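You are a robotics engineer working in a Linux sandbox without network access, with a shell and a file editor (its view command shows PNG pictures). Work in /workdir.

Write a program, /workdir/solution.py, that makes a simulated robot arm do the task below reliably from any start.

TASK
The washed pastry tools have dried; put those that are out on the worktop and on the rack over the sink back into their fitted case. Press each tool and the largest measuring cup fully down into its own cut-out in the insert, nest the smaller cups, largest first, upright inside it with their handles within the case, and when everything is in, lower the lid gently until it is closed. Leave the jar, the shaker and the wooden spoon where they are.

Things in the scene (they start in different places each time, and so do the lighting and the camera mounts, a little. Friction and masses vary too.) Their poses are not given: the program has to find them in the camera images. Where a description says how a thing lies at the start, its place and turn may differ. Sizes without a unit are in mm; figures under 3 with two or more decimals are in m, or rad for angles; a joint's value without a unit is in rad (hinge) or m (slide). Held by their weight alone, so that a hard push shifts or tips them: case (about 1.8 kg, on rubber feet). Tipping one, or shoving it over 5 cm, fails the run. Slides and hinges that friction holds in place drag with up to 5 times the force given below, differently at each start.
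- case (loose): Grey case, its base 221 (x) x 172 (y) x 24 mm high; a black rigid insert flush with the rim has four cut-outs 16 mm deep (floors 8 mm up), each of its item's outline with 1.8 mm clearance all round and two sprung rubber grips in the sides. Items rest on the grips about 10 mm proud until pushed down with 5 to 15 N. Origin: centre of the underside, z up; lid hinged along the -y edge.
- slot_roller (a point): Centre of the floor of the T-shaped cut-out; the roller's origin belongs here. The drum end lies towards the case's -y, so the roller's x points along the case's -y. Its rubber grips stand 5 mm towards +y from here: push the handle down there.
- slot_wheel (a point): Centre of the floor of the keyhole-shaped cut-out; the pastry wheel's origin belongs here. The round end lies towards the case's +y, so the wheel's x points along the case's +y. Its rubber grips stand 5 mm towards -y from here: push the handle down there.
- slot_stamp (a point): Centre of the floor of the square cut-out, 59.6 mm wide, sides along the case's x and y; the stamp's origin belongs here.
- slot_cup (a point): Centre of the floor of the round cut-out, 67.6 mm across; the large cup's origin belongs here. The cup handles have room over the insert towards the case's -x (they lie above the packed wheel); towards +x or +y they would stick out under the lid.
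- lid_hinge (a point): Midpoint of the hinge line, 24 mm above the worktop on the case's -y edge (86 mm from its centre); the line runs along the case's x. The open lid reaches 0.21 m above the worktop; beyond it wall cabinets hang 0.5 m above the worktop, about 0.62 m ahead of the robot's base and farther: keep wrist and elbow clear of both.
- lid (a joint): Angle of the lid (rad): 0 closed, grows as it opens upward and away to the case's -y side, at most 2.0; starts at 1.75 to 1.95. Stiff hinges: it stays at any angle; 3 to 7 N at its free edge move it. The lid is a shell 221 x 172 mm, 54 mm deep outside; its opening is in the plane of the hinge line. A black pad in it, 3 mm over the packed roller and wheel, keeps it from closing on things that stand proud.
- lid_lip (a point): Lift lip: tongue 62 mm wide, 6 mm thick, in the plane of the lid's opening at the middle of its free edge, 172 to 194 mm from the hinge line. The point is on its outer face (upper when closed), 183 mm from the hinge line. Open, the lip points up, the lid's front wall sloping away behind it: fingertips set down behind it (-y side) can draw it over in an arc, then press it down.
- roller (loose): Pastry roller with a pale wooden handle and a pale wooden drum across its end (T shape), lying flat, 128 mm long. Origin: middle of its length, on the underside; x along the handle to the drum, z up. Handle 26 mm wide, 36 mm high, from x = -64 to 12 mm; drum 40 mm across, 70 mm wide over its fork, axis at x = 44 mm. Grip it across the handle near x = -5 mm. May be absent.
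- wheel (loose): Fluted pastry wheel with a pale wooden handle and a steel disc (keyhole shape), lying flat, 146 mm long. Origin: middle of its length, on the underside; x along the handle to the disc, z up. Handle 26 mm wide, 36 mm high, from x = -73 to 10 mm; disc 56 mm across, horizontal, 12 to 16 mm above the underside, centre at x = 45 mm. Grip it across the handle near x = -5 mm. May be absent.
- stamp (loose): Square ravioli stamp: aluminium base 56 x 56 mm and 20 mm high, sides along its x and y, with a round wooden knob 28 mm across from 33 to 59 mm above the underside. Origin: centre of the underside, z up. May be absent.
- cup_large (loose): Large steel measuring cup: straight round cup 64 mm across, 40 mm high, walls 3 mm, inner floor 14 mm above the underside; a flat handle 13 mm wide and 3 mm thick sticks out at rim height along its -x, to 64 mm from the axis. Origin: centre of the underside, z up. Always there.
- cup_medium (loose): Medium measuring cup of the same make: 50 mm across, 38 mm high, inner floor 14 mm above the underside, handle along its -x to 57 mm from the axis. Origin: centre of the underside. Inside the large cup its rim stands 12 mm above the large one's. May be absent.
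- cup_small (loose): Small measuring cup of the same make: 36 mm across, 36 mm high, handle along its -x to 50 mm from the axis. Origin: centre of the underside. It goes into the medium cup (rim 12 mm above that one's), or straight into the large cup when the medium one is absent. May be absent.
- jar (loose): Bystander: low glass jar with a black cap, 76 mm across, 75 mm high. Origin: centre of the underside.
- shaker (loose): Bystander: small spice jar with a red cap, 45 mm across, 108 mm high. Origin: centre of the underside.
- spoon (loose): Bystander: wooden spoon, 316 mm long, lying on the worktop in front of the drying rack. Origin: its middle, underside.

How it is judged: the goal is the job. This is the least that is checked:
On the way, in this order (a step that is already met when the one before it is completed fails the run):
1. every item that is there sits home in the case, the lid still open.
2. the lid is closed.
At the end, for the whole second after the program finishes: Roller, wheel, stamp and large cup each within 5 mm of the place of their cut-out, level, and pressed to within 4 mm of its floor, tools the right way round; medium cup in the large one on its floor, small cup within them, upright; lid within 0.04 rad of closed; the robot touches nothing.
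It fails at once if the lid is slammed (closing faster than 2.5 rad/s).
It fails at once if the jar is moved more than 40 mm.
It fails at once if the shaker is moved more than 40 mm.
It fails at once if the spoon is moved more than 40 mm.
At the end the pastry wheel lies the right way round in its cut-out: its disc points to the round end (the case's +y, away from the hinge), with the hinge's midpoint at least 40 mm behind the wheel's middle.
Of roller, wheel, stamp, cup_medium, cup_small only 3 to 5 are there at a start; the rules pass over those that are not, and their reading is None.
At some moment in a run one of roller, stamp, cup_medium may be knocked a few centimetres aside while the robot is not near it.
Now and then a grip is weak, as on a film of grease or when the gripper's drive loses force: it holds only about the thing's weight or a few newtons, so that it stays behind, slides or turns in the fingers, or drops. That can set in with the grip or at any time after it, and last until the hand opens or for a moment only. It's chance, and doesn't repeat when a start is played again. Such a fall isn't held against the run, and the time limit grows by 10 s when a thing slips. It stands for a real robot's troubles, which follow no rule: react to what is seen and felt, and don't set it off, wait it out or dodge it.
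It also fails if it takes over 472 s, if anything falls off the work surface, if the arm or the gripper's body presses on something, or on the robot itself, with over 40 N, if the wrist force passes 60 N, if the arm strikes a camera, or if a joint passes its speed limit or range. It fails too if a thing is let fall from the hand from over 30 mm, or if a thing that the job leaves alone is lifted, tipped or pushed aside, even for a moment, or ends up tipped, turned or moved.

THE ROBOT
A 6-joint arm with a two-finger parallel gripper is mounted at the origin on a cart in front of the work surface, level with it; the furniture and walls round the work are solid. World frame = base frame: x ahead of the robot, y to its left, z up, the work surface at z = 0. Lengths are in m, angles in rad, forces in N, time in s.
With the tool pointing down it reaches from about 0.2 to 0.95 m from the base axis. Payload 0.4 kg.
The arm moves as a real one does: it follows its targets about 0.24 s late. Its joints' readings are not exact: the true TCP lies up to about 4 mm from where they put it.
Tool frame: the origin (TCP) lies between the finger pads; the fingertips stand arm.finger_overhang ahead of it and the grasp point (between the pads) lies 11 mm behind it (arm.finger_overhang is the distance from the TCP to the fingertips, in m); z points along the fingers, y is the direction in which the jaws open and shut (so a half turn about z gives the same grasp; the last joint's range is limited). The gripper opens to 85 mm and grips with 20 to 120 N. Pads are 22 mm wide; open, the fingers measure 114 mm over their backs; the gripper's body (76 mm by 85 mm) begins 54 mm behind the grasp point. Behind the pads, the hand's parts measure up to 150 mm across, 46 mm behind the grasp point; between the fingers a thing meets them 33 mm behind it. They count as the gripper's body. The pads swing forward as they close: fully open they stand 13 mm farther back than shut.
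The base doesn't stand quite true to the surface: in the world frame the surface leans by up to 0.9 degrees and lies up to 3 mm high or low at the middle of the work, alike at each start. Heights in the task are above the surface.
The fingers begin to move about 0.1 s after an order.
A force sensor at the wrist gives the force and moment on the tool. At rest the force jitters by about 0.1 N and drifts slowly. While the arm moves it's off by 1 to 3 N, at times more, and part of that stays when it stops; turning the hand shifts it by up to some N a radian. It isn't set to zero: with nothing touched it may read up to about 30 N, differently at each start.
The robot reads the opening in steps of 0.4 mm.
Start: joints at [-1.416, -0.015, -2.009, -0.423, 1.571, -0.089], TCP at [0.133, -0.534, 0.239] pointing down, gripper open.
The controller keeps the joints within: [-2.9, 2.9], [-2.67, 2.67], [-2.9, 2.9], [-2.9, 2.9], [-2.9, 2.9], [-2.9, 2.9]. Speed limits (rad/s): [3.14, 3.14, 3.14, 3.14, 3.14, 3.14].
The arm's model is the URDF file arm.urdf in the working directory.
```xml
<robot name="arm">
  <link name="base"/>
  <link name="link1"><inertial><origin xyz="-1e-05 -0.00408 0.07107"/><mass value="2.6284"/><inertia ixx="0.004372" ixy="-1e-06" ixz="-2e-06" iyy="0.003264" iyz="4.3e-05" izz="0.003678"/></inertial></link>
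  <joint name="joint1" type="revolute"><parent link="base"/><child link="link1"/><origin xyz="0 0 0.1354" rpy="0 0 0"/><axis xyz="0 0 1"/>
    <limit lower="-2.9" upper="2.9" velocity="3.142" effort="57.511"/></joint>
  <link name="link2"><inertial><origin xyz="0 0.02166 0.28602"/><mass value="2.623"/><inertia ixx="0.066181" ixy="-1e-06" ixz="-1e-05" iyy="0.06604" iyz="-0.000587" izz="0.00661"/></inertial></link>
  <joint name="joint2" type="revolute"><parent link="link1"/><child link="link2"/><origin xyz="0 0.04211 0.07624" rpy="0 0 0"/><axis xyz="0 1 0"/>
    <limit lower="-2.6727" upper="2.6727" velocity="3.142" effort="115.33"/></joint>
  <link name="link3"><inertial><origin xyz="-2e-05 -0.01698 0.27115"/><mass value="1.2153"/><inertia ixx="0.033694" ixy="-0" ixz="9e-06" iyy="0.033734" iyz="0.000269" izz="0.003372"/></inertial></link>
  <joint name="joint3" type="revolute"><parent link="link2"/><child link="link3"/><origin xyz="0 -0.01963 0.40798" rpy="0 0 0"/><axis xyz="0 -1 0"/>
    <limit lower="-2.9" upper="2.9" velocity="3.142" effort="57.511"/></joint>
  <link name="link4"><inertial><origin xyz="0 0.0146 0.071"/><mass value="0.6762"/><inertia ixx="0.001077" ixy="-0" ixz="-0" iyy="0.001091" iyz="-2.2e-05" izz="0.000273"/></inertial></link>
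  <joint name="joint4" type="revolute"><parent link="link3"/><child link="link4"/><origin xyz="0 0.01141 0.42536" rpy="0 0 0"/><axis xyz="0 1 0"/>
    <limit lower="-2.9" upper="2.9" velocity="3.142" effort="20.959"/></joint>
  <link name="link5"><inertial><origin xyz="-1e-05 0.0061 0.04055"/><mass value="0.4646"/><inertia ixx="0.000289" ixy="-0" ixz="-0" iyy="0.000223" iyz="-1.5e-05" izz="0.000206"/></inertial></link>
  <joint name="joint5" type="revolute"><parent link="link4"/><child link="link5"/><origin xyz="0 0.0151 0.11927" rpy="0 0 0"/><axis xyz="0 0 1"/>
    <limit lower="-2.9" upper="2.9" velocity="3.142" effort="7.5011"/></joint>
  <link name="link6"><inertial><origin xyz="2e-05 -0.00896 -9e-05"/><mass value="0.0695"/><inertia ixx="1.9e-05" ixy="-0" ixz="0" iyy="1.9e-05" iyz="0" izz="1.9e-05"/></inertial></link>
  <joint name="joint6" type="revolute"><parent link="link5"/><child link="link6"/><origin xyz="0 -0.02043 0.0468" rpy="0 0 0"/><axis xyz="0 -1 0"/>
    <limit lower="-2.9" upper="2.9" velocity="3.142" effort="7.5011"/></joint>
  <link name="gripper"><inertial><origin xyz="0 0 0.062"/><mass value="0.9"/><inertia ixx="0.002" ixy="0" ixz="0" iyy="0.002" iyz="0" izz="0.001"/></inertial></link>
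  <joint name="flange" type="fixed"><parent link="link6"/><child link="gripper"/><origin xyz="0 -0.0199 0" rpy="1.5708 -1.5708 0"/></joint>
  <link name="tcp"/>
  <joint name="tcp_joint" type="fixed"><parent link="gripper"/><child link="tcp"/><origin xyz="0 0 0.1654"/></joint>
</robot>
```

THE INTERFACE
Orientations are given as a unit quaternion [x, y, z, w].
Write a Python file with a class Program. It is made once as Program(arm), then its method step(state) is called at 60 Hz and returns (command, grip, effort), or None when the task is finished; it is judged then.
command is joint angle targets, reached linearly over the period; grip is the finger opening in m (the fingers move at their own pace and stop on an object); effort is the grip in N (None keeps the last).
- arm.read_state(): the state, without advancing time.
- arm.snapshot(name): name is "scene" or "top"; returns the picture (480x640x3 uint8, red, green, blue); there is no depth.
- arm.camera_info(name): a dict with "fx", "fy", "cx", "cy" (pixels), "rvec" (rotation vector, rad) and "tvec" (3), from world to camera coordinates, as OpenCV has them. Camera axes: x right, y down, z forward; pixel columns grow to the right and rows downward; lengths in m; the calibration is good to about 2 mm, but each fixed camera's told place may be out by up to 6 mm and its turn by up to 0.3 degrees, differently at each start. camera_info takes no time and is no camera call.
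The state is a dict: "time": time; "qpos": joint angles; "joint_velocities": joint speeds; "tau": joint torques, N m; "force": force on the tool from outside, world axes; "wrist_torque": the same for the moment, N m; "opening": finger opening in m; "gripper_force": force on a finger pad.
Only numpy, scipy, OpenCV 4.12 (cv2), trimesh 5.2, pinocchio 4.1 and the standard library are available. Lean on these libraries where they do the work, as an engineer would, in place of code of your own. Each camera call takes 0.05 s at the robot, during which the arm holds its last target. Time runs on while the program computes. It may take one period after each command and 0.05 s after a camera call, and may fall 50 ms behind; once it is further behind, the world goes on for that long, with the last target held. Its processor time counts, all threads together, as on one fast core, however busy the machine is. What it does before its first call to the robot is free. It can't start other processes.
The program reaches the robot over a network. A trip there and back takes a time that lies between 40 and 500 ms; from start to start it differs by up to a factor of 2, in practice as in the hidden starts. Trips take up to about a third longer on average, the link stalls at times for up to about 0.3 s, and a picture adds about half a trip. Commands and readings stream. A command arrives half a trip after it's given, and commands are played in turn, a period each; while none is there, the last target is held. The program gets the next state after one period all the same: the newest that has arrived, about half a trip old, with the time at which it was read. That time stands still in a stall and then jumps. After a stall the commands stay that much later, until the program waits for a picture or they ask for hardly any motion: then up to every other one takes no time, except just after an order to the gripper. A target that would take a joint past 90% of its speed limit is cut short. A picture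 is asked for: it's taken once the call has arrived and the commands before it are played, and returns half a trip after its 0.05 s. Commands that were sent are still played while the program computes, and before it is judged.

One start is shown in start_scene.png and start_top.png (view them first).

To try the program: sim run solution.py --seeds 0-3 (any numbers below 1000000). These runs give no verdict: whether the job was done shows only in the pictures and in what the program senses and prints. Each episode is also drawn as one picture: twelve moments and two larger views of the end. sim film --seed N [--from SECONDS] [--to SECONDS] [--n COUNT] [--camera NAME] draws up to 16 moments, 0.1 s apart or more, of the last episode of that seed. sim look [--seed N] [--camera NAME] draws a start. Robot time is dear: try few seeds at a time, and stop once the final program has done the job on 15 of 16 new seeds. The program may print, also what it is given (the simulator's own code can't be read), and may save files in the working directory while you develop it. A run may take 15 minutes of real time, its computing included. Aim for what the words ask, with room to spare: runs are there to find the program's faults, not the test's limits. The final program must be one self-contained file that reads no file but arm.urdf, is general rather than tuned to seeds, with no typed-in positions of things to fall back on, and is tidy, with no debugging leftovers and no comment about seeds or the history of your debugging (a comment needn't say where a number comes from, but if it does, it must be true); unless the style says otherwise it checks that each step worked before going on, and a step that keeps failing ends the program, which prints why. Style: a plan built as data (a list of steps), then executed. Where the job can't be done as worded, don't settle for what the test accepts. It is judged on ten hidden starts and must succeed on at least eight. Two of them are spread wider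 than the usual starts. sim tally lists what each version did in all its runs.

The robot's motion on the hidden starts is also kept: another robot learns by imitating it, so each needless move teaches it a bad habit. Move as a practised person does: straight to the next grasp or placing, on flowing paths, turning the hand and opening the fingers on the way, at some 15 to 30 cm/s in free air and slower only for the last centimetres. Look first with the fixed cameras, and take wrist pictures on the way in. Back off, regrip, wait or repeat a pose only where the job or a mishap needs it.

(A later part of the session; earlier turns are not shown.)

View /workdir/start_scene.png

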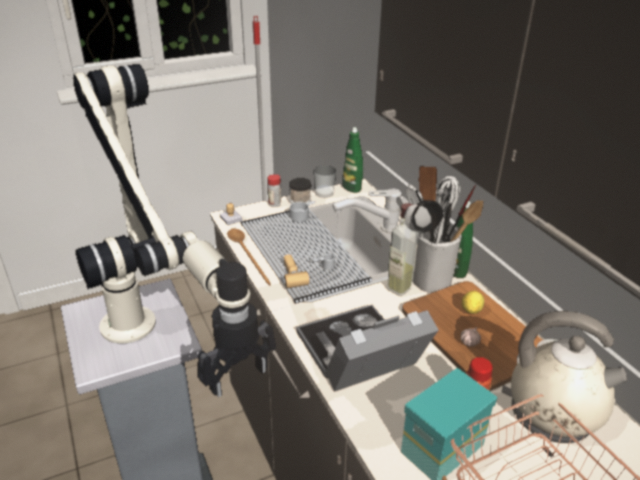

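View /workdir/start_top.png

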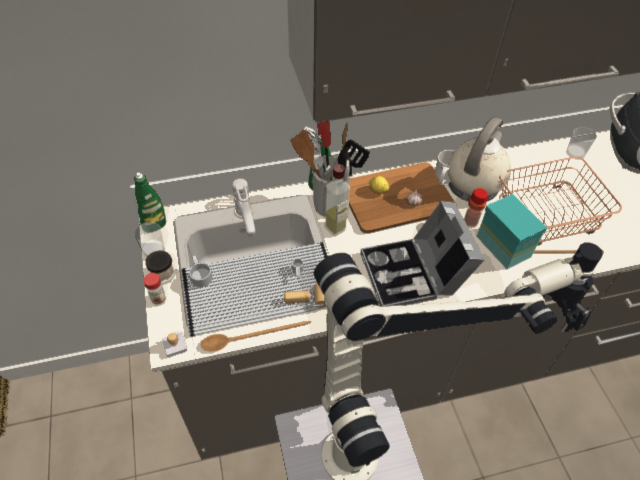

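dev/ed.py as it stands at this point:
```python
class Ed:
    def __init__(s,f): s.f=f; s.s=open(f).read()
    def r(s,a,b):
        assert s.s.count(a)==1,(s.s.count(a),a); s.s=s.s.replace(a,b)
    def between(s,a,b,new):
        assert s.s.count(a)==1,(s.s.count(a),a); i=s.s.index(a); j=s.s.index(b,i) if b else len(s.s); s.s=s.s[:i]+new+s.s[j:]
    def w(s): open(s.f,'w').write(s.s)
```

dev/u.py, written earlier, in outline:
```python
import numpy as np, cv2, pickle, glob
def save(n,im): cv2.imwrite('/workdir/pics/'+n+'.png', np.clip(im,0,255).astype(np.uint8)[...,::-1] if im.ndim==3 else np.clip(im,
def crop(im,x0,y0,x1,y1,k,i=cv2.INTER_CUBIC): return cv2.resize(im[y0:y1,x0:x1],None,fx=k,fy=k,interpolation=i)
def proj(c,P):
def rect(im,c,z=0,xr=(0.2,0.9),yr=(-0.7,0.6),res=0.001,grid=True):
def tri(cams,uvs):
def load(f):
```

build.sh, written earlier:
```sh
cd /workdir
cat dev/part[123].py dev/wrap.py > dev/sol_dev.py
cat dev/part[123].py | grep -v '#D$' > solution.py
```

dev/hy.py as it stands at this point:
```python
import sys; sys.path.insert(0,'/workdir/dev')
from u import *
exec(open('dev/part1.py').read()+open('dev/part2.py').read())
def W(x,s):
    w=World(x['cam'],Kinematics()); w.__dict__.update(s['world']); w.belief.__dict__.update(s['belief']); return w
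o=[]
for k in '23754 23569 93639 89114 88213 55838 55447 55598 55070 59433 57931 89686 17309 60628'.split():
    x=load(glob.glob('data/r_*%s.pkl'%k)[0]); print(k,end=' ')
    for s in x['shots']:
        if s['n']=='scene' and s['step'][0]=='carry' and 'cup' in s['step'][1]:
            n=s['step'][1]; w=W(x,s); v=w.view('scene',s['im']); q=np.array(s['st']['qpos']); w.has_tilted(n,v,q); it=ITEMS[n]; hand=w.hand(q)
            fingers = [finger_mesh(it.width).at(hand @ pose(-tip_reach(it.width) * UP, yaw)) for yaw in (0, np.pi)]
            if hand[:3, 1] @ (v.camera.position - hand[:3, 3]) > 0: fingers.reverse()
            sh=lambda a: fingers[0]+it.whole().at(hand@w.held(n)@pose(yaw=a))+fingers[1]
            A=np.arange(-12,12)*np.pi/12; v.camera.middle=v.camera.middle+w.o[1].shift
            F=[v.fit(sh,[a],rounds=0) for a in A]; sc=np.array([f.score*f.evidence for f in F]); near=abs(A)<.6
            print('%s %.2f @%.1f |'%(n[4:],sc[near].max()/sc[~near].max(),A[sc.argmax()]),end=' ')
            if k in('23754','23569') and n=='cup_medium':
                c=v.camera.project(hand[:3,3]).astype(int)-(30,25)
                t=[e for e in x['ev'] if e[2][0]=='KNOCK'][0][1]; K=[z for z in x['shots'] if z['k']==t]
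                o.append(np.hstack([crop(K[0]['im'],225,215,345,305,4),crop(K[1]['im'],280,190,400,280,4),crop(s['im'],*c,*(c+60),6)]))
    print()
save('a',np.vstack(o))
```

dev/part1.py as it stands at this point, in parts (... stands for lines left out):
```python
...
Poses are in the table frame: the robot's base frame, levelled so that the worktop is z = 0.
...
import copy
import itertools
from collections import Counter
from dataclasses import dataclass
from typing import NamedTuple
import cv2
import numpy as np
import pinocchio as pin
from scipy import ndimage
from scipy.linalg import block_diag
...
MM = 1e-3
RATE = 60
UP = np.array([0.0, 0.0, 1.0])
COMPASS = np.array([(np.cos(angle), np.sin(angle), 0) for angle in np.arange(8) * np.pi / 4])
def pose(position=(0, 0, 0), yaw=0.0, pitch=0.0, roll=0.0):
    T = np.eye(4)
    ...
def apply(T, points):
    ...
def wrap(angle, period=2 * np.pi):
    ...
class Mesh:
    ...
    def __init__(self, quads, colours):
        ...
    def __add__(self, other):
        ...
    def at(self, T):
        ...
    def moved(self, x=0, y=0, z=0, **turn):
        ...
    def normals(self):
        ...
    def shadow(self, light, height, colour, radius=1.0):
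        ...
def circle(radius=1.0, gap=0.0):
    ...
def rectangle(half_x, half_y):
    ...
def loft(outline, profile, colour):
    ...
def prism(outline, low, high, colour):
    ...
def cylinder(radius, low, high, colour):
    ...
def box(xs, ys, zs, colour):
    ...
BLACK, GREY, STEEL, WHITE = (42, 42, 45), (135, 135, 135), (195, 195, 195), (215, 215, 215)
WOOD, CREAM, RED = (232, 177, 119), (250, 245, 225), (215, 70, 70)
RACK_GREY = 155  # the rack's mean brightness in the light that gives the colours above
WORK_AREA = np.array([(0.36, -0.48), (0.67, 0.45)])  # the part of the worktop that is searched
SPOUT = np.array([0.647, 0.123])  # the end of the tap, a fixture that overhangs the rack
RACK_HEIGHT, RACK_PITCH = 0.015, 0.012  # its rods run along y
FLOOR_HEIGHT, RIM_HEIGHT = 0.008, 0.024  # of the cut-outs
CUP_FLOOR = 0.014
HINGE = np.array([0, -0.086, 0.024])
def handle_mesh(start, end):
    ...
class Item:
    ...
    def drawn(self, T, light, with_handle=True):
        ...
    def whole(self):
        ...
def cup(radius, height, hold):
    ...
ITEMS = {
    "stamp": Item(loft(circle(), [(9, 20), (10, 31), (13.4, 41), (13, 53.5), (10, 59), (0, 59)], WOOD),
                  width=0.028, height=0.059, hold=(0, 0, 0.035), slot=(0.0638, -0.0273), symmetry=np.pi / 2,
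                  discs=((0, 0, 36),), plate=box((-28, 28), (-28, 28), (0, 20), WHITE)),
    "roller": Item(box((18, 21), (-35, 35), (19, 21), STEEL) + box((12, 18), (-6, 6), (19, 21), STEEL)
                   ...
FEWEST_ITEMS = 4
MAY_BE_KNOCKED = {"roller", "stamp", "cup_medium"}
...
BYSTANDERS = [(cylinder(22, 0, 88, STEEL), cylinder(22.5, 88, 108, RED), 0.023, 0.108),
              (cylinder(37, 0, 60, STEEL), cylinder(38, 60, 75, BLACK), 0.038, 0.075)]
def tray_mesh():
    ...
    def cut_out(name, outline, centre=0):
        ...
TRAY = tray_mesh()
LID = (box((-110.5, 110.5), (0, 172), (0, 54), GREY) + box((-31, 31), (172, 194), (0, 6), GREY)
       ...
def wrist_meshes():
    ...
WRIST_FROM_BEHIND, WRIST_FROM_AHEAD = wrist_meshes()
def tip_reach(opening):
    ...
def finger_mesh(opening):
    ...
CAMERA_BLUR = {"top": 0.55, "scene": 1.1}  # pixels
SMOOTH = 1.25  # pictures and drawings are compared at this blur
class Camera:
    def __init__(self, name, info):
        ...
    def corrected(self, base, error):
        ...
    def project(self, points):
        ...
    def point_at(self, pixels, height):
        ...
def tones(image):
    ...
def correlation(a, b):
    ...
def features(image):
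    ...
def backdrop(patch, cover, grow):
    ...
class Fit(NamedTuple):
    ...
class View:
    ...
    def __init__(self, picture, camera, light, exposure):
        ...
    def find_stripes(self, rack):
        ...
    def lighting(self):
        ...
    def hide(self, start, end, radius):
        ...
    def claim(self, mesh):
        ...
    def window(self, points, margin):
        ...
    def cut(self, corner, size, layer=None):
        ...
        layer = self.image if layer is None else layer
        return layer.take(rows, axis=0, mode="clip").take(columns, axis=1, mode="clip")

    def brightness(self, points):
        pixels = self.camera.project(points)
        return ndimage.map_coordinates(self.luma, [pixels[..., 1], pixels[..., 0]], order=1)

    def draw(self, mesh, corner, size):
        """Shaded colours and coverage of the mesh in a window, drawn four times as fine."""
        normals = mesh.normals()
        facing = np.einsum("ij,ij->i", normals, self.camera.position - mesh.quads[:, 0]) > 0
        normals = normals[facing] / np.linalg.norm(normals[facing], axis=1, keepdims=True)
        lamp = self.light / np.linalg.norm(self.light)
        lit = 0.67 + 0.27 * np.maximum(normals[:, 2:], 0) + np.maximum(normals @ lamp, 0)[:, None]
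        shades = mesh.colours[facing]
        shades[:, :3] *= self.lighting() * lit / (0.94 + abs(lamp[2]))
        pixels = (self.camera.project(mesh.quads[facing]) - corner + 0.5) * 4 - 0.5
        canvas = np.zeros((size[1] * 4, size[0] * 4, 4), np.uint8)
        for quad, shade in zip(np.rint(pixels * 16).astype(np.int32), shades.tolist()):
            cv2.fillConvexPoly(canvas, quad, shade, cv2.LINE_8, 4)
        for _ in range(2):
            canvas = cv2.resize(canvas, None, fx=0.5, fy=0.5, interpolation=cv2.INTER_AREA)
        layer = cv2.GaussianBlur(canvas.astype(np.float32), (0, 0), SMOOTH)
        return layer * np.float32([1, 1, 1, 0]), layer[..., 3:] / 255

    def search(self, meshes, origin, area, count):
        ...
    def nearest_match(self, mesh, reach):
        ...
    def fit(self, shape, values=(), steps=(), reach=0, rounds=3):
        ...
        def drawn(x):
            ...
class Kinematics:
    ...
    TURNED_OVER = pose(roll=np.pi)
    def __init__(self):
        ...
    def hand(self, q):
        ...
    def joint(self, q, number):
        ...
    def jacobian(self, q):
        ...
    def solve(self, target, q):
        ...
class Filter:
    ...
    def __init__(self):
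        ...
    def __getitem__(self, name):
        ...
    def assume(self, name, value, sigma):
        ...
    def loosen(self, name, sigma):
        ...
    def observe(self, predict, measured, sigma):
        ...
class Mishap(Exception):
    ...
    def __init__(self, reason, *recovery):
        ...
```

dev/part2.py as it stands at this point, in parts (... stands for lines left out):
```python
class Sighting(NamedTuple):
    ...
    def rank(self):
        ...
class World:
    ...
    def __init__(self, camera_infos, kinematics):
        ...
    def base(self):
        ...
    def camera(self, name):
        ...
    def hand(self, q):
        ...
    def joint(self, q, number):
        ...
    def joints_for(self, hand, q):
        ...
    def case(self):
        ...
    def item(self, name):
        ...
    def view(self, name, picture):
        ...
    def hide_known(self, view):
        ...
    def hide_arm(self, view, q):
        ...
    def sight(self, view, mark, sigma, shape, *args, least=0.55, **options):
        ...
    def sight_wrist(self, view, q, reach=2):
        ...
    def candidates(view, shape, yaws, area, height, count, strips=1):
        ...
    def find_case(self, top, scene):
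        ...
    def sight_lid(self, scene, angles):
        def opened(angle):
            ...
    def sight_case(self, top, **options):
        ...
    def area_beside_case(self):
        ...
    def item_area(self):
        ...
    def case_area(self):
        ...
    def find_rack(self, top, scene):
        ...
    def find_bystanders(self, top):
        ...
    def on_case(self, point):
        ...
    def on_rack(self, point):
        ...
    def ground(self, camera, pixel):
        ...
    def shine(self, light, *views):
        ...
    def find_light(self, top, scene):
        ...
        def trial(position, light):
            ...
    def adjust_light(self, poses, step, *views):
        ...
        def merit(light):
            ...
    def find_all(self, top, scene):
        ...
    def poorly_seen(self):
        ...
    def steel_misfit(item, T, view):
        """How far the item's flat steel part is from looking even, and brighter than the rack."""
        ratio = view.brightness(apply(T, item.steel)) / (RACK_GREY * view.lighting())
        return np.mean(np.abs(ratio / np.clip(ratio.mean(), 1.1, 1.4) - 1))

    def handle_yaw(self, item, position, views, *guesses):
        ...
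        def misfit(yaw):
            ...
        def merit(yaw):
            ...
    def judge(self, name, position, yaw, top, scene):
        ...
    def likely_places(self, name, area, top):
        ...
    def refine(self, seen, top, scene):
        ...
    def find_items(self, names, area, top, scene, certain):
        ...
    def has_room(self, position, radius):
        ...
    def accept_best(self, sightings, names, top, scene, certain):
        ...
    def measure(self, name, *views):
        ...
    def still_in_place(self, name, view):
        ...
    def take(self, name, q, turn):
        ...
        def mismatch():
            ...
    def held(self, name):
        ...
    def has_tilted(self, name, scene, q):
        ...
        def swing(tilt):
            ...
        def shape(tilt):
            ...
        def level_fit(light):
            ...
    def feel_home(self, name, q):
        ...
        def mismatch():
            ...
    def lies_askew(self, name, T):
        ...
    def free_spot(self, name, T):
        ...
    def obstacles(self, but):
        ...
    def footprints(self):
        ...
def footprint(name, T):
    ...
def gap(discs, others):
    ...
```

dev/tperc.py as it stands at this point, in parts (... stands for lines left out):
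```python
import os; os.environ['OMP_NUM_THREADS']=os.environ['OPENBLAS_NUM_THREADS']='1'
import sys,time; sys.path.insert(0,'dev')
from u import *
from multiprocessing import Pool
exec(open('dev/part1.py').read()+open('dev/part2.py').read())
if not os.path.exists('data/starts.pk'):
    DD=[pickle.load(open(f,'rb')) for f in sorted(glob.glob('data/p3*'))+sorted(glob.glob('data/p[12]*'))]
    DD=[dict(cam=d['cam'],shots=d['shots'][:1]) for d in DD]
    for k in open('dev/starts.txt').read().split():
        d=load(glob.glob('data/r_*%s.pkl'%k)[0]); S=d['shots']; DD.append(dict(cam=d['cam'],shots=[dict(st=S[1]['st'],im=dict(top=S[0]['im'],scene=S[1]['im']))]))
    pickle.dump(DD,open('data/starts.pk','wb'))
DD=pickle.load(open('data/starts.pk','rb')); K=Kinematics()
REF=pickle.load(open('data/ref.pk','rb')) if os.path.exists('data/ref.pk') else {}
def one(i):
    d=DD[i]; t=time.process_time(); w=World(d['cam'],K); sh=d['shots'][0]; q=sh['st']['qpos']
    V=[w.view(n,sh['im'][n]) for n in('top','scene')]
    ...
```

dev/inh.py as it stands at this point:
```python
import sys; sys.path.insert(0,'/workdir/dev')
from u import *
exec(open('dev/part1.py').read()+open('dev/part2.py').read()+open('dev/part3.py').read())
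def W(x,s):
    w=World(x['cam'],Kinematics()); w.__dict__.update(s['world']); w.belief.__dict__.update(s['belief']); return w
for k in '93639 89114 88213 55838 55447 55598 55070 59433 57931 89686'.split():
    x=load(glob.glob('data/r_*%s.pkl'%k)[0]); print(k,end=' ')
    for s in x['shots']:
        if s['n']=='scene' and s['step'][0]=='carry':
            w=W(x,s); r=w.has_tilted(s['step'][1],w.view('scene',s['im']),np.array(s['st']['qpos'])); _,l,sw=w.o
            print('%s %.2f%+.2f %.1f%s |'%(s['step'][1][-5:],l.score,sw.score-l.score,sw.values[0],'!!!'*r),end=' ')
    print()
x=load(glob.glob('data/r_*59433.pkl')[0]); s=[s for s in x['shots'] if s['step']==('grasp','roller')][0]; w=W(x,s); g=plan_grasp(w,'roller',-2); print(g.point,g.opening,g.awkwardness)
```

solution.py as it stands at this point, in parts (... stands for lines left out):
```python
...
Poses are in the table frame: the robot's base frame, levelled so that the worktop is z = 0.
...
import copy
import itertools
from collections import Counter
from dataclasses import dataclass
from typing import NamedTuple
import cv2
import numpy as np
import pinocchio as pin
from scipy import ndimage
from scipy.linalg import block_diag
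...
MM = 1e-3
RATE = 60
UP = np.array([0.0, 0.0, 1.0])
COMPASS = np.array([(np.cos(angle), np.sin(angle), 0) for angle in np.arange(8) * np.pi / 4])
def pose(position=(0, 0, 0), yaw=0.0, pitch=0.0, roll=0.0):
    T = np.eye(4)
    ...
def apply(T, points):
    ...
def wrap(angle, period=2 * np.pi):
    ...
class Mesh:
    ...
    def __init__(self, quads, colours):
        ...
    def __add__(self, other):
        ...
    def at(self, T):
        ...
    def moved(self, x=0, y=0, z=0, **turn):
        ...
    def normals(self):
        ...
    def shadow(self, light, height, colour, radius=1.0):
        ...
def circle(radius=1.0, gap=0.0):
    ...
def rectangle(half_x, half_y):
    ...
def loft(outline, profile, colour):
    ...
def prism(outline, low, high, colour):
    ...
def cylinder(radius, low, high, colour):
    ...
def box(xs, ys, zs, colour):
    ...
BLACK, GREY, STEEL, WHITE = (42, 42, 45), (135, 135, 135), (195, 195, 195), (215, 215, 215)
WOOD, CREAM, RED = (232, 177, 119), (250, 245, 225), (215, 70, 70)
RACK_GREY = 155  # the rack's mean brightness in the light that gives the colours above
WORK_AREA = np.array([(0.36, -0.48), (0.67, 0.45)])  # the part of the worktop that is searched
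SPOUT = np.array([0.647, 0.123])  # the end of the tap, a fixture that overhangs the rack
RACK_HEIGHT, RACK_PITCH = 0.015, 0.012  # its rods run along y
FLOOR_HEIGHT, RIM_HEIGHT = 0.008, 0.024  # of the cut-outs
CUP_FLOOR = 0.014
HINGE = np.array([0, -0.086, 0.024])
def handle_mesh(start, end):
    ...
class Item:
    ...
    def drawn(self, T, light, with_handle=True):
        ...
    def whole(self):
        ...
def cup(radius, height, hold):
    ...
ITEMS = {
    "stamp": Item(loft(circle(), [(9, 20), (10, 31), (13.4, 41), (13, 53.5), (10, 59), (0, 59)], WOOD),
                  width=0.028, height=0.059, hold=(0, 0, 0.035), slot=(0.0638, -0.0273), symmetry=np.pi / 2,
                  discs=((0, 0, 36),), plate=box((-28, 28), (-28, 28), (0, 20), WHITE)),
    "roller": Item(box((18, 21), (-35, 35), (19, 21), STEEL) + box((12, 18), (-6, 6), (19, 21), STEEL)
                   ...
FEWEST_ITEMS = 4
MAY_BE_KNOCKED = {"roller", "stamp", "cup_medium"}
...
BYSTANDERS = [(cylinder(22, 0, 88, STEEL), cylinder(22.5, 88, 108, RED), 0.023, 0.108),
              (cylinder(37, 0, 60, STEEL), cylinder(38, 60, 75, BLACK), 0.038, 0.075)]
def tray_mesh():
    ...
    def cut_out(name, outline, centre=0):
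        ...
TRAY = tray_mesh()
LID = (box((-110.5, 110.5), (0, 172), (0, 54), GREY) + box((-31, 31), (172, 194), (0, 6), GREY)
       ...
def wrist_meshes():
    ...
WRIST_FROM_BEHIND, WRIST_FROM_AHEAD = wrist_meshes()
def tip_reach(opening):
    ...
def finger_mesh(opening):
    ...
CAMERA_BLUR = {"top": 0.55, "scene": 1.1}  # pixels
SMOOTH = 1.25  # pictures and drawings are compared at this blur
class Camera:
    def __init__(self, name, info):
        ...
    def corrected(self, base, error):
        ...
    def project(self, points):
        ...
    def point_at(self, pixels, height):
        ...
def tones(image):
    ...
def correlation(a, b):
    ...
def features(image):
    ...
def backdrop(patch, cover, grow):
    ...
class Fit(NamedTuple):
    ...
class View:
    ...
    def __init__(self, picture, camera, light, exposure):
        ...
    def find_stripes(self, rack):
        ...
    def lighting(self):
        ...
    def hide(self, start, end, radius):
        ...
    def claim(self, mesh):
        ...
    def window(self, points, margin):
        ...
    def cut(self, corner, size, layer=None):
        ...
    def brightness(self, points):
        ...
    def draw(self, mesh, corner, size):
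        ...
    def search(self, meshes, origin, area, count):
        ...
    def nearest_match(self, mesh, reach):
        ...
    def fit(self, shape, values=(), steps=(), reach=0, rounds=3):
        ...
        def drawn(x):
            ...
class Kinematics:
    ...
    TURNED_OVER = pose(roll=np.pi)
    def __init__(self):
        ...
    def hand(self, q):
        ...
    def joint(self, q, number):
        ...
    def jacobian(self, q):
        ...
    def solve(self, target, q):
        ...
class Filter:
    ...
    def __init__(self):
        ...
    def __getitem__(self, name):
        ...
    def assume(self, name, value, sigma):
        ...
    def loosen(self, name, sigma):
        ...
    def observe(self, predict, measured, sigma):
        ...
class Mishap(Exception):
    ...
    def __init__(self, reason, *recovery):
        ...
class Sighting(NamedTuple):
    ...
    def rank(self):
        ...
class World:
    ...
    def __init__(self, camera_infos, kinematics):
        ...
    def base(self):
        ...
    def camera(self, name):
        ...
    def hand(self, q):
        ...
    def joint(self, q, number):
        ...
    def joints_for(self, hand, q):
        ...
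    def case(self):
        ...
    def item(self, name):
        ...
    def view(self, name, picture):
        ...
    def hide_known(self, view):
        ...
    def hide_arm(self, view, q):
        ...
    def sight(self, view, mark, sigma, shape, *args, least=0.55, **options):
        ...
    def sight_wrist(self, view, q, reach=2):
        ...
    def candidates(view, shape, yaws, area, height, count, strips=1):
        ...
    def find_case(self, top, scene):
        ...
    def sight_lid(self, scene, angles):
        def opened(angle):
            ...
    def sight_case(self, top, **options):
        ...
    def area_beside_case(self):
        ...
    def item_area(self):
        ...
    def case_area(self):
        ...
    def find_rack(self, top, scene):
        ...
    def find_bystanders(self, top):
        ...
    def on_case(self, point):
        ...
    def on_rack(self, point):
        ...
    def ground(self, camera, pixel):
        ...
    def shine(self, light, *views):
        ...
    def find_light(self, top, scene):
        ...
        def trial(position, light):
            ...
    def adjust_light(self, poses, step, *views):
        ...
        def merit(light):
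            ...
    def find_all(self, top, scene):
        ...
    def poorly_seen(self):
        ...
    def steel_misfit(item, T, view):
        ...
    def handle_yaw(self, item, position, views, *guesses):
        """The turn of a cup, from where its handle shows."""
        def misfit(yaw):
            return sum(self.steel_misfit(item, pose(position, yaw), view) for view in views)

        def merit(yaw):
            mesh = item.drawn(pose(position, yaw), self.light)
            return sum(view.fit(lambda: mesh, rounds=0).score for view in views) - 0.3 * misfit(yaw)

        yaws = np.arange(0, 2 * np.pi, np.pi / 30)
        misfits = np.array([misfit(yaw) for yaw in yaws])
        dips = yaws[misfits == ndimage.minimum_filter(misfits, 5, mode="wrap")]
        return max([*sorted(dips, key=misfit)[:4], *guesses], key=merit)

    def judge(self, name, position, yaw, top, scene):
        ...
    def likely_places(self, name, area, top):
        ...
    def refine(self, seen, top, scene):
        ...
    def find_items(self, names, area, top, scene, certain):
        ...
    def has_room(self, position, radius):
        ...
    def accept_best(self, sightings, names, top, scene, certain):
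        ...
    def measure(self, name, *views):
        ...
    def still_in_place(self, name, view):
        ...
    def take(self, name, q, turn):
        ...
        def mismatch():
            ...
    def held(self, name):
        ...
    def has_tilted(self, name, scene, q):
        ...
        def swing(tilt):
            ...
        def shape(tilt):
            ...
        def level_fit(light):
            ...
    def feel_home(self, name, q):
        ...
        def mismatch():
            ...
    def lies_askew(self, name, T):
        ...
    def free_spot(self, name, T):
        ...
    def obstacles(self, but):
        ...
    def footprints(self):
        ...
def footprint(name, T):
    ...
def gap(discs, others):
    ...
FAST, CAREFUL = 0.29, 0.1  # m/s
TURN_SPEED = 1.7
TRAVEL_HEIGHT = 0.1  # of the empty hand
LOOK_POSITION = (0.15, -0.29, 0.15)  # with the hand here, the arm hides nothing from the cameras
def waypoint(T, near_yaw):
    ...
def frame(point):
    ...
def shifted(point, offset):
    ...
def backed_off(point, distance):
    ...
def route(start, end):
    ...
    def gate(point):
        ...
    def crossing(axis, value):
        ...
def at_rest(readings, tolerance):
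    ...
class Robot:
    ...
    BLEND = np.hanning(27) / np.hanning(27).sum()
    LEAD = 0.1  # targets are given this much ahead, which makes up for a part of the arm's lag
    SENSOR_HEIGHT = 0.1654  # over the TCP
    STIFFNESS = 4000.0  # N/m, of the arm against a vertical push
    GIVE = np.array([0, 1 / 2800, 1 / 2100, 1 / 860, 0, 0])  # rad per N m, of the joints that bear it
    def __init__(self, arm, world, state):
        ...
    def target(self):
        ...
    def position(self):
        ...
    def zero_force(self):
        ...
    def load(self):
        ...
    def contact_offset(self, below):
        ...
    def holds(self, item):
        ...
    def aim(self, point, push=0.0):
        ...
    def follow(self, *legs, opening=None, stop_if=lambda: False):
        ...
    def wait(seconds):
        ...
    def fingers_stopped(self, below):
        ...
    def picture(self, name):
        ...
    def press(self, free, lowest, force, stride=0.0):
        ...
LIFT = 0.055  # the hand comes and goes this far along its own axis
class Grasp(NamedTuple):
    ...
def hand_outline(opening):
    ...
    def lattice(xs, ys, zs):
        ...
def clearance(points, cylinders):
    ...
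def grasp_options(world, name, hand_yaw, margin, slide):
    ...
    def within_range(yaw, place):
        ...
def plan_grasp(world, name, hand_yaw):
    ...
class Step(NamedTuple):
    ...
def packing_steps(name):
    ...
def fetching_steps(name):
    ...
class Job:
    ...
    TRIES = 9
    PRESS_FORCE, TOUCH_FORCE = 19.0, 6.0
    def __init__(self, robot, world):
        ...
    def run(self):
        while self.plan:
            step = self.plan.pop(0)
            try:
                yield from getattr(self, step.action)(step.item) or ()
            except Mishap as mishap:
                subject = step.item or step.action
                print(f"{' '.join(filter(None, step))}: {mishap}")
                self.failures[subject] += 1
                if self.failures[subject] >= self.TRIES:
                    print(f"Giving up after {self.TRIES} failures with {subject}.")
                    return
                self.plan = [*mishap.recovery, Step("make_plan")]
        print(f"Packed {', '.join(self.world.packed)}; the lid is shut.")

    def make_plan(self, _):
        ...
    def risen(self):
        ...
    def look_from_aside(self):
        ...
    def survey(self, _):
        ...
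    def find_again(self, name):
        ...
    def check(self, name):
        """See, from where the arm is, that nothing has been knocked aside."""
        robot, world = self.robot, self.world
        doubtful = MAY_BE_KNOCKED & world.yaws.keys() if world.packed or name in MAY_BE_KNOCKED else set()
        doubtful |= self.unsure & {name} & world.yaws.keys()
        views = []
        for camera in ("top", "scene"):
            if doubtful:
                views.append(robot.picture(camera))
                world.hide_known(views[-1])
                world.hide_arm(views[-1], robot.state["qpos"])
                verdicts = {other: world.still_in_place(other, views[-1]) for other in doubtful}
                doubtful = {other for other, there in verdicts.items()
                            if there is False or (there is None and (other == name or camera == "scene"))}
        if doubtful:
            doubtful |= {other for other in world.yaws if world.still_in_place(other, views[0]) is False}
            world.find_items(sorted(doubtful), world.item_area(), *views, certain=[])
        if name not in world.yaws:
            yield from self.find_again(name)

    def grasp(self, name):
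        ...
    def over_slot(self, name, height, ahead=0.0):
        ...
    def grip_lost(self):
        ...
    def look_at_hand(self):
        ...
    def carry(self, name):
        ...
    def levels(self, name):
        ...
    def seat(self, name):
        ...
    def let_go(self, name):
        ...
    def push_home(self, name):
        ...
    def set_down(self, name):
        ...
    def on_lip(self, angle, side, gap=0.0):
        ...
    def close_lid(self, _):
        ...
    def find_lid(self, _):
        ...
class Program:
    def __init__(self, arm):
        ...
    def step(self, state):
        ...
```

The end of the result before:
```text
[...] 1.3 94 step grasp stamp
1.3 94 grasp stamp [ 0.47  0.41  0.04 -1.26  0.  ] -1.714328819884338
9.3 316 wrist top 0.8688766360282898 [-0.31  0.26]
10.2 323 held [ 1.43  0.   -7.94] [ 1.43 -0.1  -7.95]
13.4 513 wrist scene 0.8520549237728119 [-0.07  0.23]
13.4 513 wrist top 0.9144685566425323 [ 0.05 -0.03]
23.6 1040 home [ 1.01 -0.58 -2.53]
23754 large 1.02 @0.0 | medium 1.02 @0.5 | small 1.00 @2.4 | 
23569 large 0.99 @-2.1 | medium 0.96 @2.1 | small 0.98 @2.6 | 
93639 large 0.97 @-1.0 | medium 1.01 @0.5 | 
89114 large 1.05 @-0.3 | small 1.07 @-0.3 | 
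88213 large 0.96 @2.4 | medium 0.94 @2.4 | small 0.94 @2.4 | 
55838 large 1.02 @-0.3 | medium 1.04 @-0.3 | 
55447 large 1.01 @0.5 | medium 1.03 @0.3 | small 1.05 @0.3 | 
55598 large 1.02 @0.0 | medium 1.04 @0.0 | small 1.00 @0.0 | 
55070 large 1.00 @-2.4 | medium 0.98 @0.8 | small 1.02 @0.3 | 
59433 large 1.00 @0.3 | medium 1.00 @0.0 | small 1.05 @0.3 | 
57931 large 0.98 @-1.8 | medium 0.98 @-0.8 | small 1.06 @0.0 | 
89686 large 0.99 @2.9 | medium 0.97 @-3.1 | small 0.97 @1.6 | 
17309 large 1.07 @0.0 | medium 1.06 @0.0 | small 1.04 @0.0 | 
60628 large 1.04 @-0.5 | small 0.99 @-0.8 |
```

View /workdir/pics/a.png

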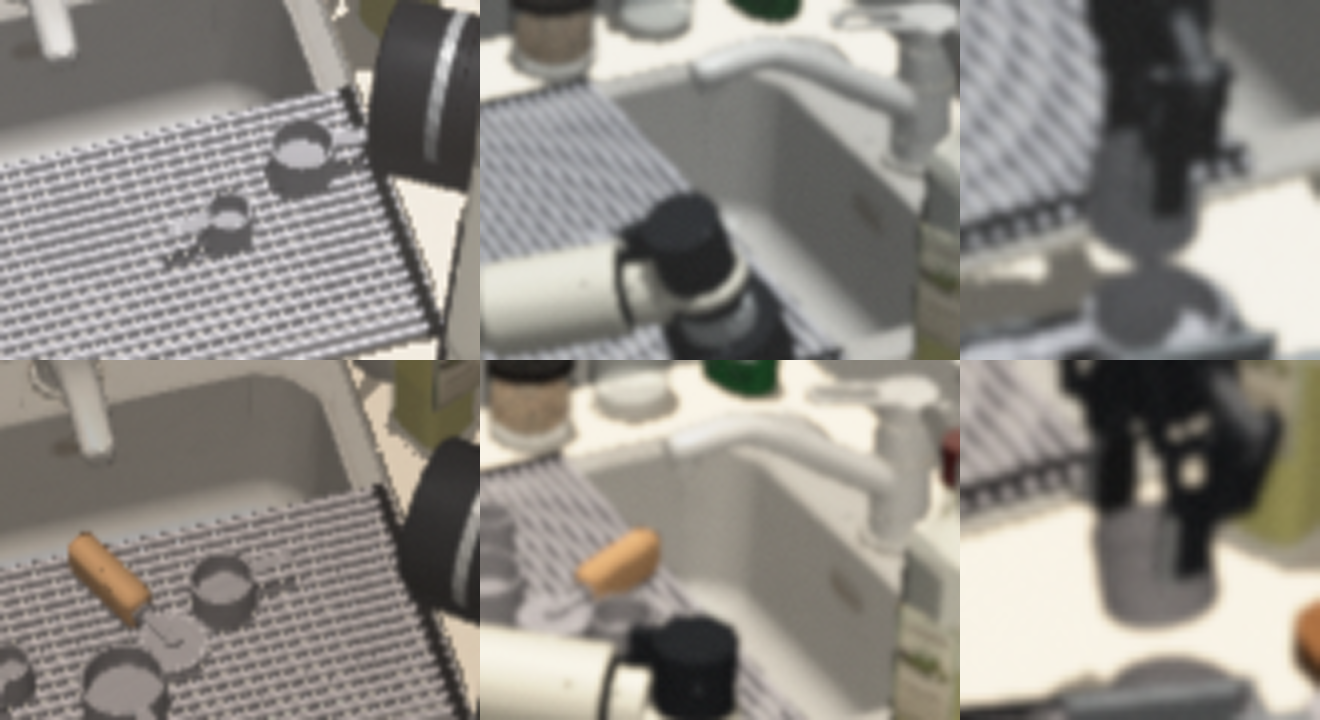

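```bash
cd /workdir && python3 - <<'E'
import sys; sys.path.insert(0,'dev')
from ed import Ed
e=Ed('dev/part1.py')
e.r('''    def draw(self, mesh''','''    def blocked(self, points):
        pixels = self.camera.project(points)
        return ndimage.map_coordinates(self.hidden, [pixels[..., 1], pixels[..., 0]], order=0) > 0

    def draw(self, mesh''')
e.w()
e=Ed('dev/part2.py')
e.between("        ratio = view.brightness","    def judge",'''        points = apply(T, item.steel)
        ratio = view.brightness(points) / (RACK_GREY * view.lighting())
        return np.mean(np.where(view.blocked(points), 0.15, np.abs(ratio / np.clip(ratio.mean(), 1.1, 1.4) - 1)))

    def handle_merits(self, item, position, views, *guesses):
        """Likely turns of a cup, and how well each agrees with the pictures in which the cup shows."""
        rim = position + np.c_[circle(item.width / 2), np.full(20, item.height)]
        views = [view for view in views if view.blocked(rim).mean() < 0.3] or views[:1]

        def misfit(yaw):
            return sum(self.steel_misfit(item, pose(position, yaw), view) for view in views)

        def merit(yaw):
            mesh = item.drawn(pose(position, yaw), self.light)
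            return sum(view.fit(lambda: mesh, rounds=0).score for view in views) - 0.3 * misfit(yaw)

        yaws = np.arange(0, 2 * np.pi, np.pi / 30)
        misfits = np.array([misfit(yaw) for yaw in yaws])
        dips = yaws[misfits == ndimage.minimum_filter(misfits, 5, mode="wrap")]
        return {yaw: merit(yaw) for yaw in [*sorted(dips, key=misfit)[:4], *guesses]}

    def handle_yaw(self, *args):
        merits = self.handle_merits(*args)
        return max(merits, key=merits.get)

''')
e.w()
E
cat > dev/hy.py <<'E'
import os; os.environ['OMP_NUM_THREADS']=os.environ['OPENBLAS_NUM_THREADS']='1'
import sys; sys.path.insert(0,'/workdir/dev')
from u import *
from multiprocessing import Pool
exec(open('dev/part1.py').read()+open('dev/part2.py').read())
def mg(m):
    y=max(m,key=m.get); return y,m[y]-max(v for k,v in m.items() if abs(wrap(k-y))>.65)
G=np.arange(0,6.2,.3)
def one(d):
    w=World(d['cam'],Kinematics()); sh=d['shots'][0]; V=[w.view(n,sh['im'][n]) for n in('top','scene')]
    for v in V: w.sight_wrist(v,sh['st']['qpos'],9)
    w.find_all(*V); o=[]
    for n in w.yaws:
        if 'cup' in n:
            U=copy.deepcopy(V)
            for k in w.yaws:
                for u in U:
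                    if k!=n: u.claim(ITEMS[k].drawn(w.item(k),w.light))
            a,b=[mg(w.handle_merits(ITEMS[n],w.belief[n],v,*G)) for v in (U,U[:1])]
            o.append((abs(wrap(a[0]-w.yaws[n])),a[1],abs(wrap(b[0]-w.yaws[n])),b[1]))
    return o
R=Pool(4).map(one,pickle.load(open('data/starts.pk','rb')),1); A=np.array([(i,*x) for i,r in enumerate(R) for x in r])
np.set_printoptions(precision=3); print(len(A),np.percentile(A[:,[2,4]],[5,25,50],axis=0)); print(A[(A[:,1]>.4)|(A[:,3]>.4)|(A[:,2]<.03)])
for f in sorted(glob.glob('data/r_*'))[-32:]:
    x=load(f)
    for e in x['ev']:
        if e[2][0]=='KNOCK' and 'cup_medium' in e[2][1]:
            K=[z for z in x['shots'] if z['k']==e[1]]; s=K[0]; w=World(x['cam'],Kinematics()); w.__dict__.update(s['world']); w.belief.__dict__.update(s['belief'])
            V=[w.view(z['n'],z['im']) for z in K]; y0=w.yaws['cup_medium']
            for v in V: w.hide_known(v); w.hide_arm(v,np.array(s['st']['qpos']))
            U=copy.deepcopy(V); w.find_items(sorted(e[2][1]),w.item_area(),*V,certain=[]); n='cup_medium'
            print(f[-9:],n in w.yaws and (round(y0,2),round(w.yaws[n],2),w.scores[n],mg(w.handle_merits(ITEMS[n],w.belief[n],U,*G))))
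E
python3 dev/hy.py;  python3 dev/tperc.py | grep -e '(' -e '!' -e '+0.[67]' -e '-0.[6-9][0-9]'
```

```text
127 [[0.041 0.012]
 [0.071 0.038]
 [0.122 0.065]]
[[ 0.     0.02   0.013  0.045  0.023]
 [ 4.     0.039  0.026  0.039  0.026]
 [ 6.     0.069  0.058  1.781  0.004]
 [ 8.     0.021  0.072  2.409  0.009]
 [33.     0.     0.03   1.896  0.004]
 [40.     0.028  0.029  0.136  0.044]
 [43.     0.006  0.06   2.089  0.034]
 [44.     0.018  0.188  0.961  0.001]]
47899.pkl (np.float64(4.92), np.float64(4.94), {'top': 0.8892679810523987, 'scene': 0.0}, (np.float64(4.921828490624009), np.float64(0.06153339347146458)))
88213.pkl (np.float64(0.42), np.float64(0.4), {'top': 0.9342979192733765, 'scene': 0.8935213088989258}, (np.float64(0.41887902047863906), np.float64(0.27208193968700134)))
93639.pkl (np.float64(4.61), np.float64(4.55), {'top': 0.9069020450115204, 'scene': 0.0}, (np.float64(4.5), np.float64(0.02260823341837115)))
55838.pkl (np.float64(2.43), np.float64(3.3), {'top': 0.8889967203140259, 'scene': 0.0}, (np.float64(3.3), np.float64(0.785773914118317)))
59433.pkl (np.float64(2.7), np.float64(6.02), {'top': 0.8177247643470764, 'scene': 0.5188751220703125}, (np.float64(6.0), np.float64(0.037735651596235265)))
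89748.pkl (np.float64(4.92), np.float64(4.91), {'top': 0.7565056383609772, 'scene': 0.8787576854228973}, (np.float64(4.921828490624009), np.float64(0.1699495048675861)))
23569.pkl (np.float64(1.67), np.float64(1.74), {'top': 0.8768801689147949, 'scene': 0.0}, (np.float64(3.5999999999999996), np.float64(0.048311735050352356)))
23754.pkl (np.float64(1.39), np.float64(1.48), {'top': 0.9250373542308807, 'scene': 0.0}, (np.float64(1.5), np.float64(0.034692239647794)))
8 3.0 [-0.1 -0.1] S+0.94 R+0.88 W+0.92 l+0.92 m+0.84 s+0.86(0.9mm 2.73) 
9 4.2 [-0.4 -1. ] S+0.90 R-0.50 W-0.66 l+0.84(0.4mm 0.39) m+0.84 s+0.79 
15 4.0 [1.1 0.1] S+0.78 R-0.30 W+0.91 l+0.87 m+0.86 s-0.44 
43 8.5 [-1.1  0.2] S+0.84 R+0.90 W+0.86 l+0.68(18.1mm 0.54) m+0.76!!! s+0.73!!! 
49 8.1 [ 1.2 -0.1] S+0.82 R+0.91 W+0.90 l+0.77 m+0.83 s+0.88 
50 4.2 [ 0.5 -0.4] S+0.86 R+0.90 W- l+0.91 m+0.87 s-0.73
```

```bash
cd /workdir && python3 - <<'E'
import sys; sys.path.insert(0,'dev')
from ed import Ed
e=Ed('dev/part2.py')
e.r('def handle_merits(','def handle_yaw(')
e.r('"""Likely turns of a cup, and how well each agrees with the pictures in which the cup shows."""','"""The turn of a cup, from where its handle shows in the pictures that have a clear view of it."""')
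e.between("        return {yaw: merit","    def judge","        return max([*sorted(dips, key=misfit)[:4], *guesses], key=merit)\n\n")
e.w()
e=Ed('dev/part3.py')
e.between("            world.find_items(sorted(doubtful)","            yield from self.find_again(name)",'''            before = dict(world.yaws)
            world.find_items(sorted(doubtful), world.item_area(), *views, certain=[])
            dbg('KNOCK',doubtful,[(s.name,round(s.score,2),s.position) for s in world.dbg]) #D
            # These pictures are partly blocked: they are trusted with a shift, but not with a turn.
            doubtful = {other for other in doubtful if other not in world.yaws
                        or abs(wrap(world.yaws[other] - before[other], ITEMS[other].symmetry)) > 0.4}
        if doubtful or name not in world.yaws:
''')
e.r("TRIES = 9","ITEM_TRIES, OTHER_TRIES = 9, 3")
e.r('>= self.TRIES:','>= (self.ITEM_TRIES if step.item else self.OTHER_TRIES):')
e.r("{self.TRIES}","{self.failures[subject]}")
e.w()
E
sh dev/build.sh; python3 -m pyflakes solution.py; awk 'length>120' solution.py; md5sum solution.py; sim run solution.py --seeds 706 | grep -v -e drawn -e printed | sed 's/peaks.*limit)://'; n=0; for s in 800-803 804-807 808-811 812-815; do sim run solution.py --seeds $s > dev/out.txt; grep -v -e drawn -e printed dev/out.txt | sed 's/peaks.*limit)://'; [ $(grep -c Packed dev/out.txt) = 4 ] || break; done
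```

```text
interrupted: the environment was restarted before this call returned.
```

Call bash:
```json
{"restart": true}
```

```bash
cd /workdir; md5sum solution.py; ls -l solution.py dev/out.txt; grep -n -e ITEM_TRIES -e "partly blocked" -e handle_merits solution.py; grep -n -i -e dbg -e seed -e '#D' solution.py; python3 -m pyflakes solution.py; timeout 30 sim tally | tail -18; cat dev/out.txt; ls -lt pics | head -20; pgrep -af "sim run"
```

```text
688d6673aff00d4f13319322e612b7e3  solution.py
-rw-r--r-- 1 agent agent     0 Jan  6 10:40 dev/out.txt
-rw-r--r-- 1 agent agent 77294 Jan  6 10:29 solution.py
1235:    ITEM_TRIES, OTHER_TRIES = 9, 3
1255:                if self.failures[subject] >= (self.ITEM_TRIES if step.item else self.OTHER_TRIES):
1338:            # These pictures are partly blocked: they are trusted with a shift, but not with a turn.
versions 1-20: 79 runs
version 21, dev/sol_dev.py: 1 runs, on seeds 301; peak wrist force 30 N, highest fall 0 mm, largest shift of a thing to be left alone 0 mm
version 22, solution.py: 8 runs, on seeds 400-407; peak wrist force 41 N, highest fall 3 mm, largest shift of a thing to be left alone 0 mm
version 23, dev/sol_look.py: 2 runs, on seeds 403,406; peak wrist force 28 N, highest fall 0 mm, largest shift of a thing to be left alone 0 mm
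version 24, dev/sol_inject.py: 1 runs, on seeds 406; peak wrist force 38 N, highest fall 1 mm, largest shift of a thing to be left alone 0 mm
version 25, solution.py: 4 runs, on seeds 500-503; peak wrist force 37 N, highest fall 0 mm, largest shift of a thing to be left alone 0 mm
version 26, dev/sol_look.py: 1 runs, on seeds 501; peak wrist force 38 N, highest fall 0 mm, largest shift of a thing to be left alone 0 mm
version 27, solution.py: 4 runs, on seeds 600-603; peak wrist force 34 N, highest fall 0 mm, largest shift of a thing to be left alone 0 mm
version 28, dev/sol_look.py: 1 runs, on seeds 601; peak wrist force 5 N, highest fall 0 mm, largest shift of a thing to be left alone 0 mm
version 29, solution.py: 8 runs, on seeds 700-707; peak wrist force 49 N, highest fall 2 mm, largest shift of a thing to be left alone 0 mm
version 30, dev/sol_look.py: 2 runs, on seeds 706-707; peak wrist force 45 N, highest fall 0 mm, largest shift of a thing to be left alone 0 mm
version 31, dev/sol_look2.py: 2 runs, on seeds 700,703; peak wrist force 34 N, highest fall 0 mm, largest shift of a thing to be left alone 0 mm
version 32, solution.py as it stands: 13 runs, on seeds 706,800-811; peak wrist force 38 N, highest fall 0 mm, largest shift of a thing to be left alone 0 mm
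total 107852
-rw-r--r-- 1 agent agent  858034 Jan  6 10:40 film_122_807.png
-rw-r--r-- 1 agent agent  810981 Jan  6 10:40 film_122_806.png
-rw-r--r-- 1 agent agent  816014 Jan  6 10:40 film_122_805.png
-rw-r--r-- 1 agent agent  791897 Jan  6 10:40 film_122_804.png
-rw-r--r-- 1 agent agent  876179 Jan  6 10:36 film_118_803.png
-rw-r--r-- 1 agent agent  807861 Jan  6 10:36 film_118_802.png
-rw-r--r-- 1 agent agent  853561 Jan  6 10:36 film_118_801.png
-rw-r--r-- 1 agent agent  868214 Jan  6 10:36 film_118_800.png
-rw-r--r-- 1 agent agent  820472 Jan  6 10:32 film_114_706.png
-rw-r--r-- 1 agent agent 2553278 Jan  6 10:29 a.png
-rw-r--r-- 1 agent agent  846913 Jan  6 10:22 film_113_703.png
-rw-r--r-- 1 agent agent  779826 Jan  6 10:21 film_112_700.png
-rw-r--r-- 1 agent agent  852221 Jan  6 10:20 film_111_707.png
-rw-r--r-- 1 agent agent  845158 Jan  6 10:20 film_111_706.png
-rw-r--r-- 1 agent agent 1253254 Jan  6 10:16 b.png
-rw-r--r-- 1 agent agent  576605 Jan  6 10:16 part_10_707.png
-rw-r--r-- 1 agent agent  567198 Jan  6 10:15 part_9_706.png
-rw-r--r-- 1 agent agent  832672 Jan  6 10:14 film_109_707.png
-rw-r--r-- 1 agent agent  828061 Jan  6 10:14 film_109_706.png
```

```bash
cd /workdir; cat > dev/ends.py <<'E'
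import cv2,numpy as np,glob,os,sys
o=[]
for s in sys.argv[1:]:
    f=glob.glob('pics/film_*_%s.png'%s)
    if not f: continue
    t=cv2.resize(cv2.imread(max(f,key=os.path.getmtime))[835:1015,130:450],None,fx=1.25,fy=1.25,interpolation=2); cv2.putText(t,s,(5,18),0,.6,(0,0,255),2); o.append(t)
o+=[o[0]*0]*(-len(o)%4); cv2.imwrite('pics/b.png',np.vstack([np.hstack(o[i:i+4]) for i in range(0,len(o),4)]))
E
if [ $(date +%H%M) -lt 1129 ]; then timeout 300 sim run solution.py --seeds 808-811 > dev/out808.txt 2>&1; grep -v -e drawn -e printed dev/out808.txt | sed 's/peaks.*limit)://'; fi; python3 dev/ends.py 706 $(seq 800 811)
```

View /workdir/pics/b.png

```text
seed 808: ran (85.23 s, 2.94 s of it while the program computed)
   {'wrist_N': 37.56, 'joint_speed': 0.61}
    grasp stamp: the grip is weak, gripping anew
    seat wheel: it was not felt to stop on the floor
    grasp cup_small: the grip is weak, gripping anew
    Packed stamp, roller, wheel, cup_large, cup_small; the lid is shut.
seed 809: ran (88.17 s, 3.81 s of it while the program computed)
   {'wrist_N': 32.49, 'joint_speed': 0.56}
    seat stamp: caught on the rim, moving over
    carry wheel: it has turned in the fingers
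    Packed stamp, wheel, cup_large, cup_medium, cup_small; the lid is shut.
seed 810: ran (73.36 s, 1.72 s of it while the program computed)
   {'wrist_N': 32.76, 'joint_speed': 0.55}
    Packed stamp, roller, cup_large, cup_medium, cup_small; the lid is shut.
seed 811: ran (61.77 s, 2.62 s of it while the program computed)
   {'wrist_N': 33.15, 'joint_speed': 0.56}
    Packed roller, wheel, cup_large, cup_medium; the lid is shut.
4 run
```

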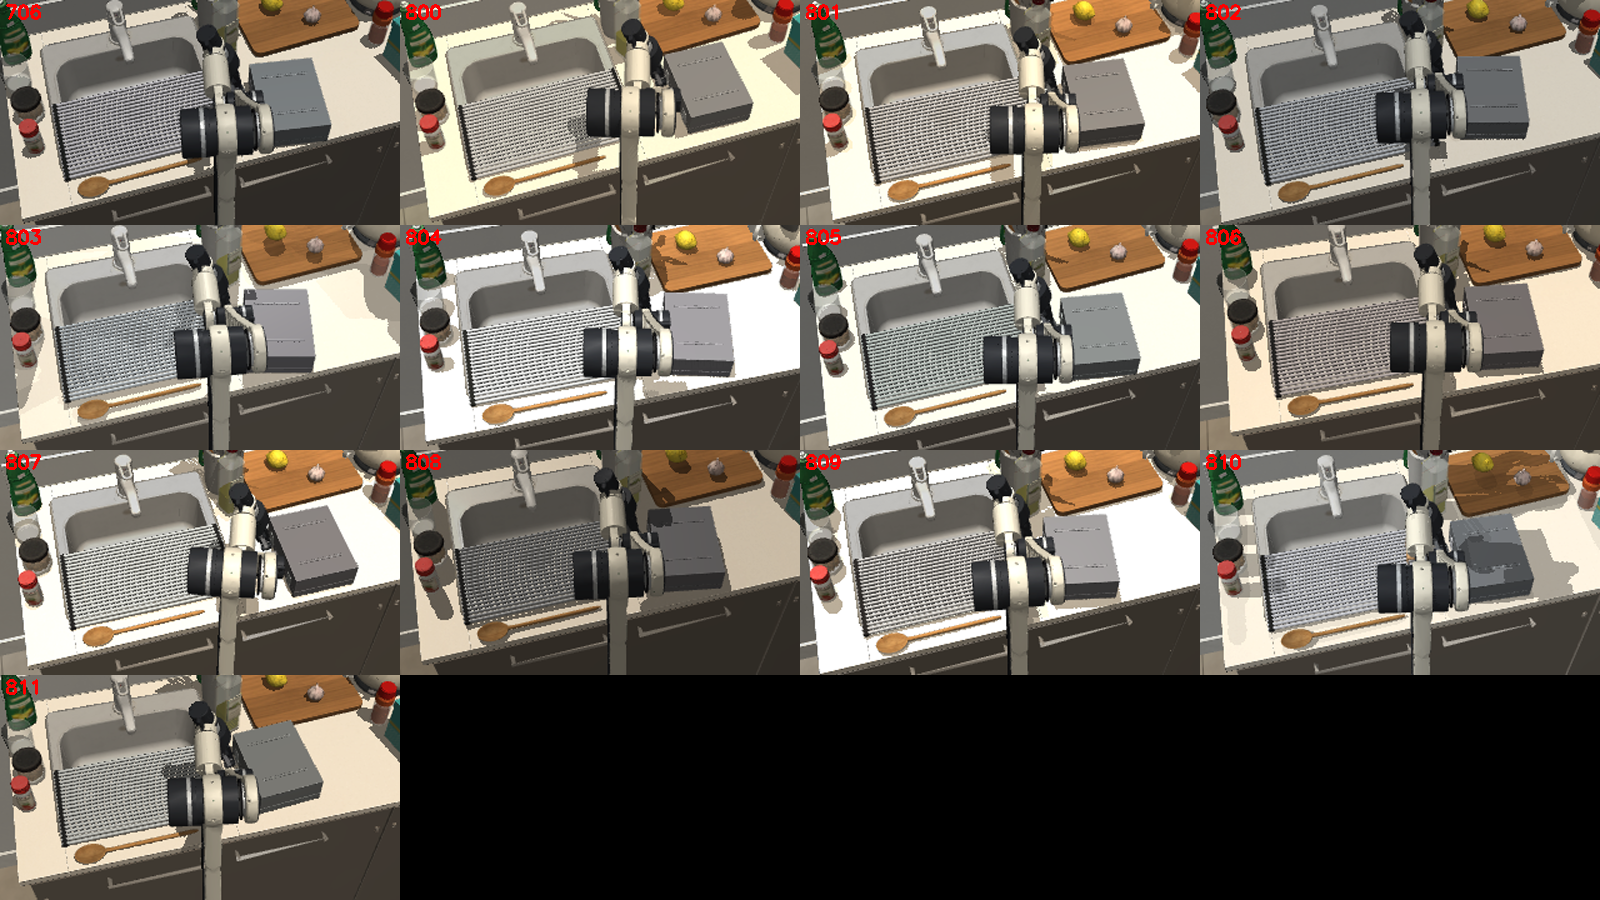

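```bash
cd /workdir; if [ $(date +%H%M) -lt 1130 ]; then timeout 290 sim run solution.py --seeds 812-815 > dev/out812.txt 2>&1; grep -v -e drawn -e printed dev/out812.txt | sed 's/peaks.*limit)://'; fi; sed -i 's/\[835:1015,130:450\]/[830:1020,780:1030]/; s/1\.25/1.5/g' dev/ends.py; python3 dev/ends.py $(seq 800 815); cp $(ls -t pics/film_*_810.png | head -1) pics/a.png; timeout 15 sim tally | tail -1; md5sum solution.py
```

View /workdir/pics/b.png

View /workdir/pics/a.png

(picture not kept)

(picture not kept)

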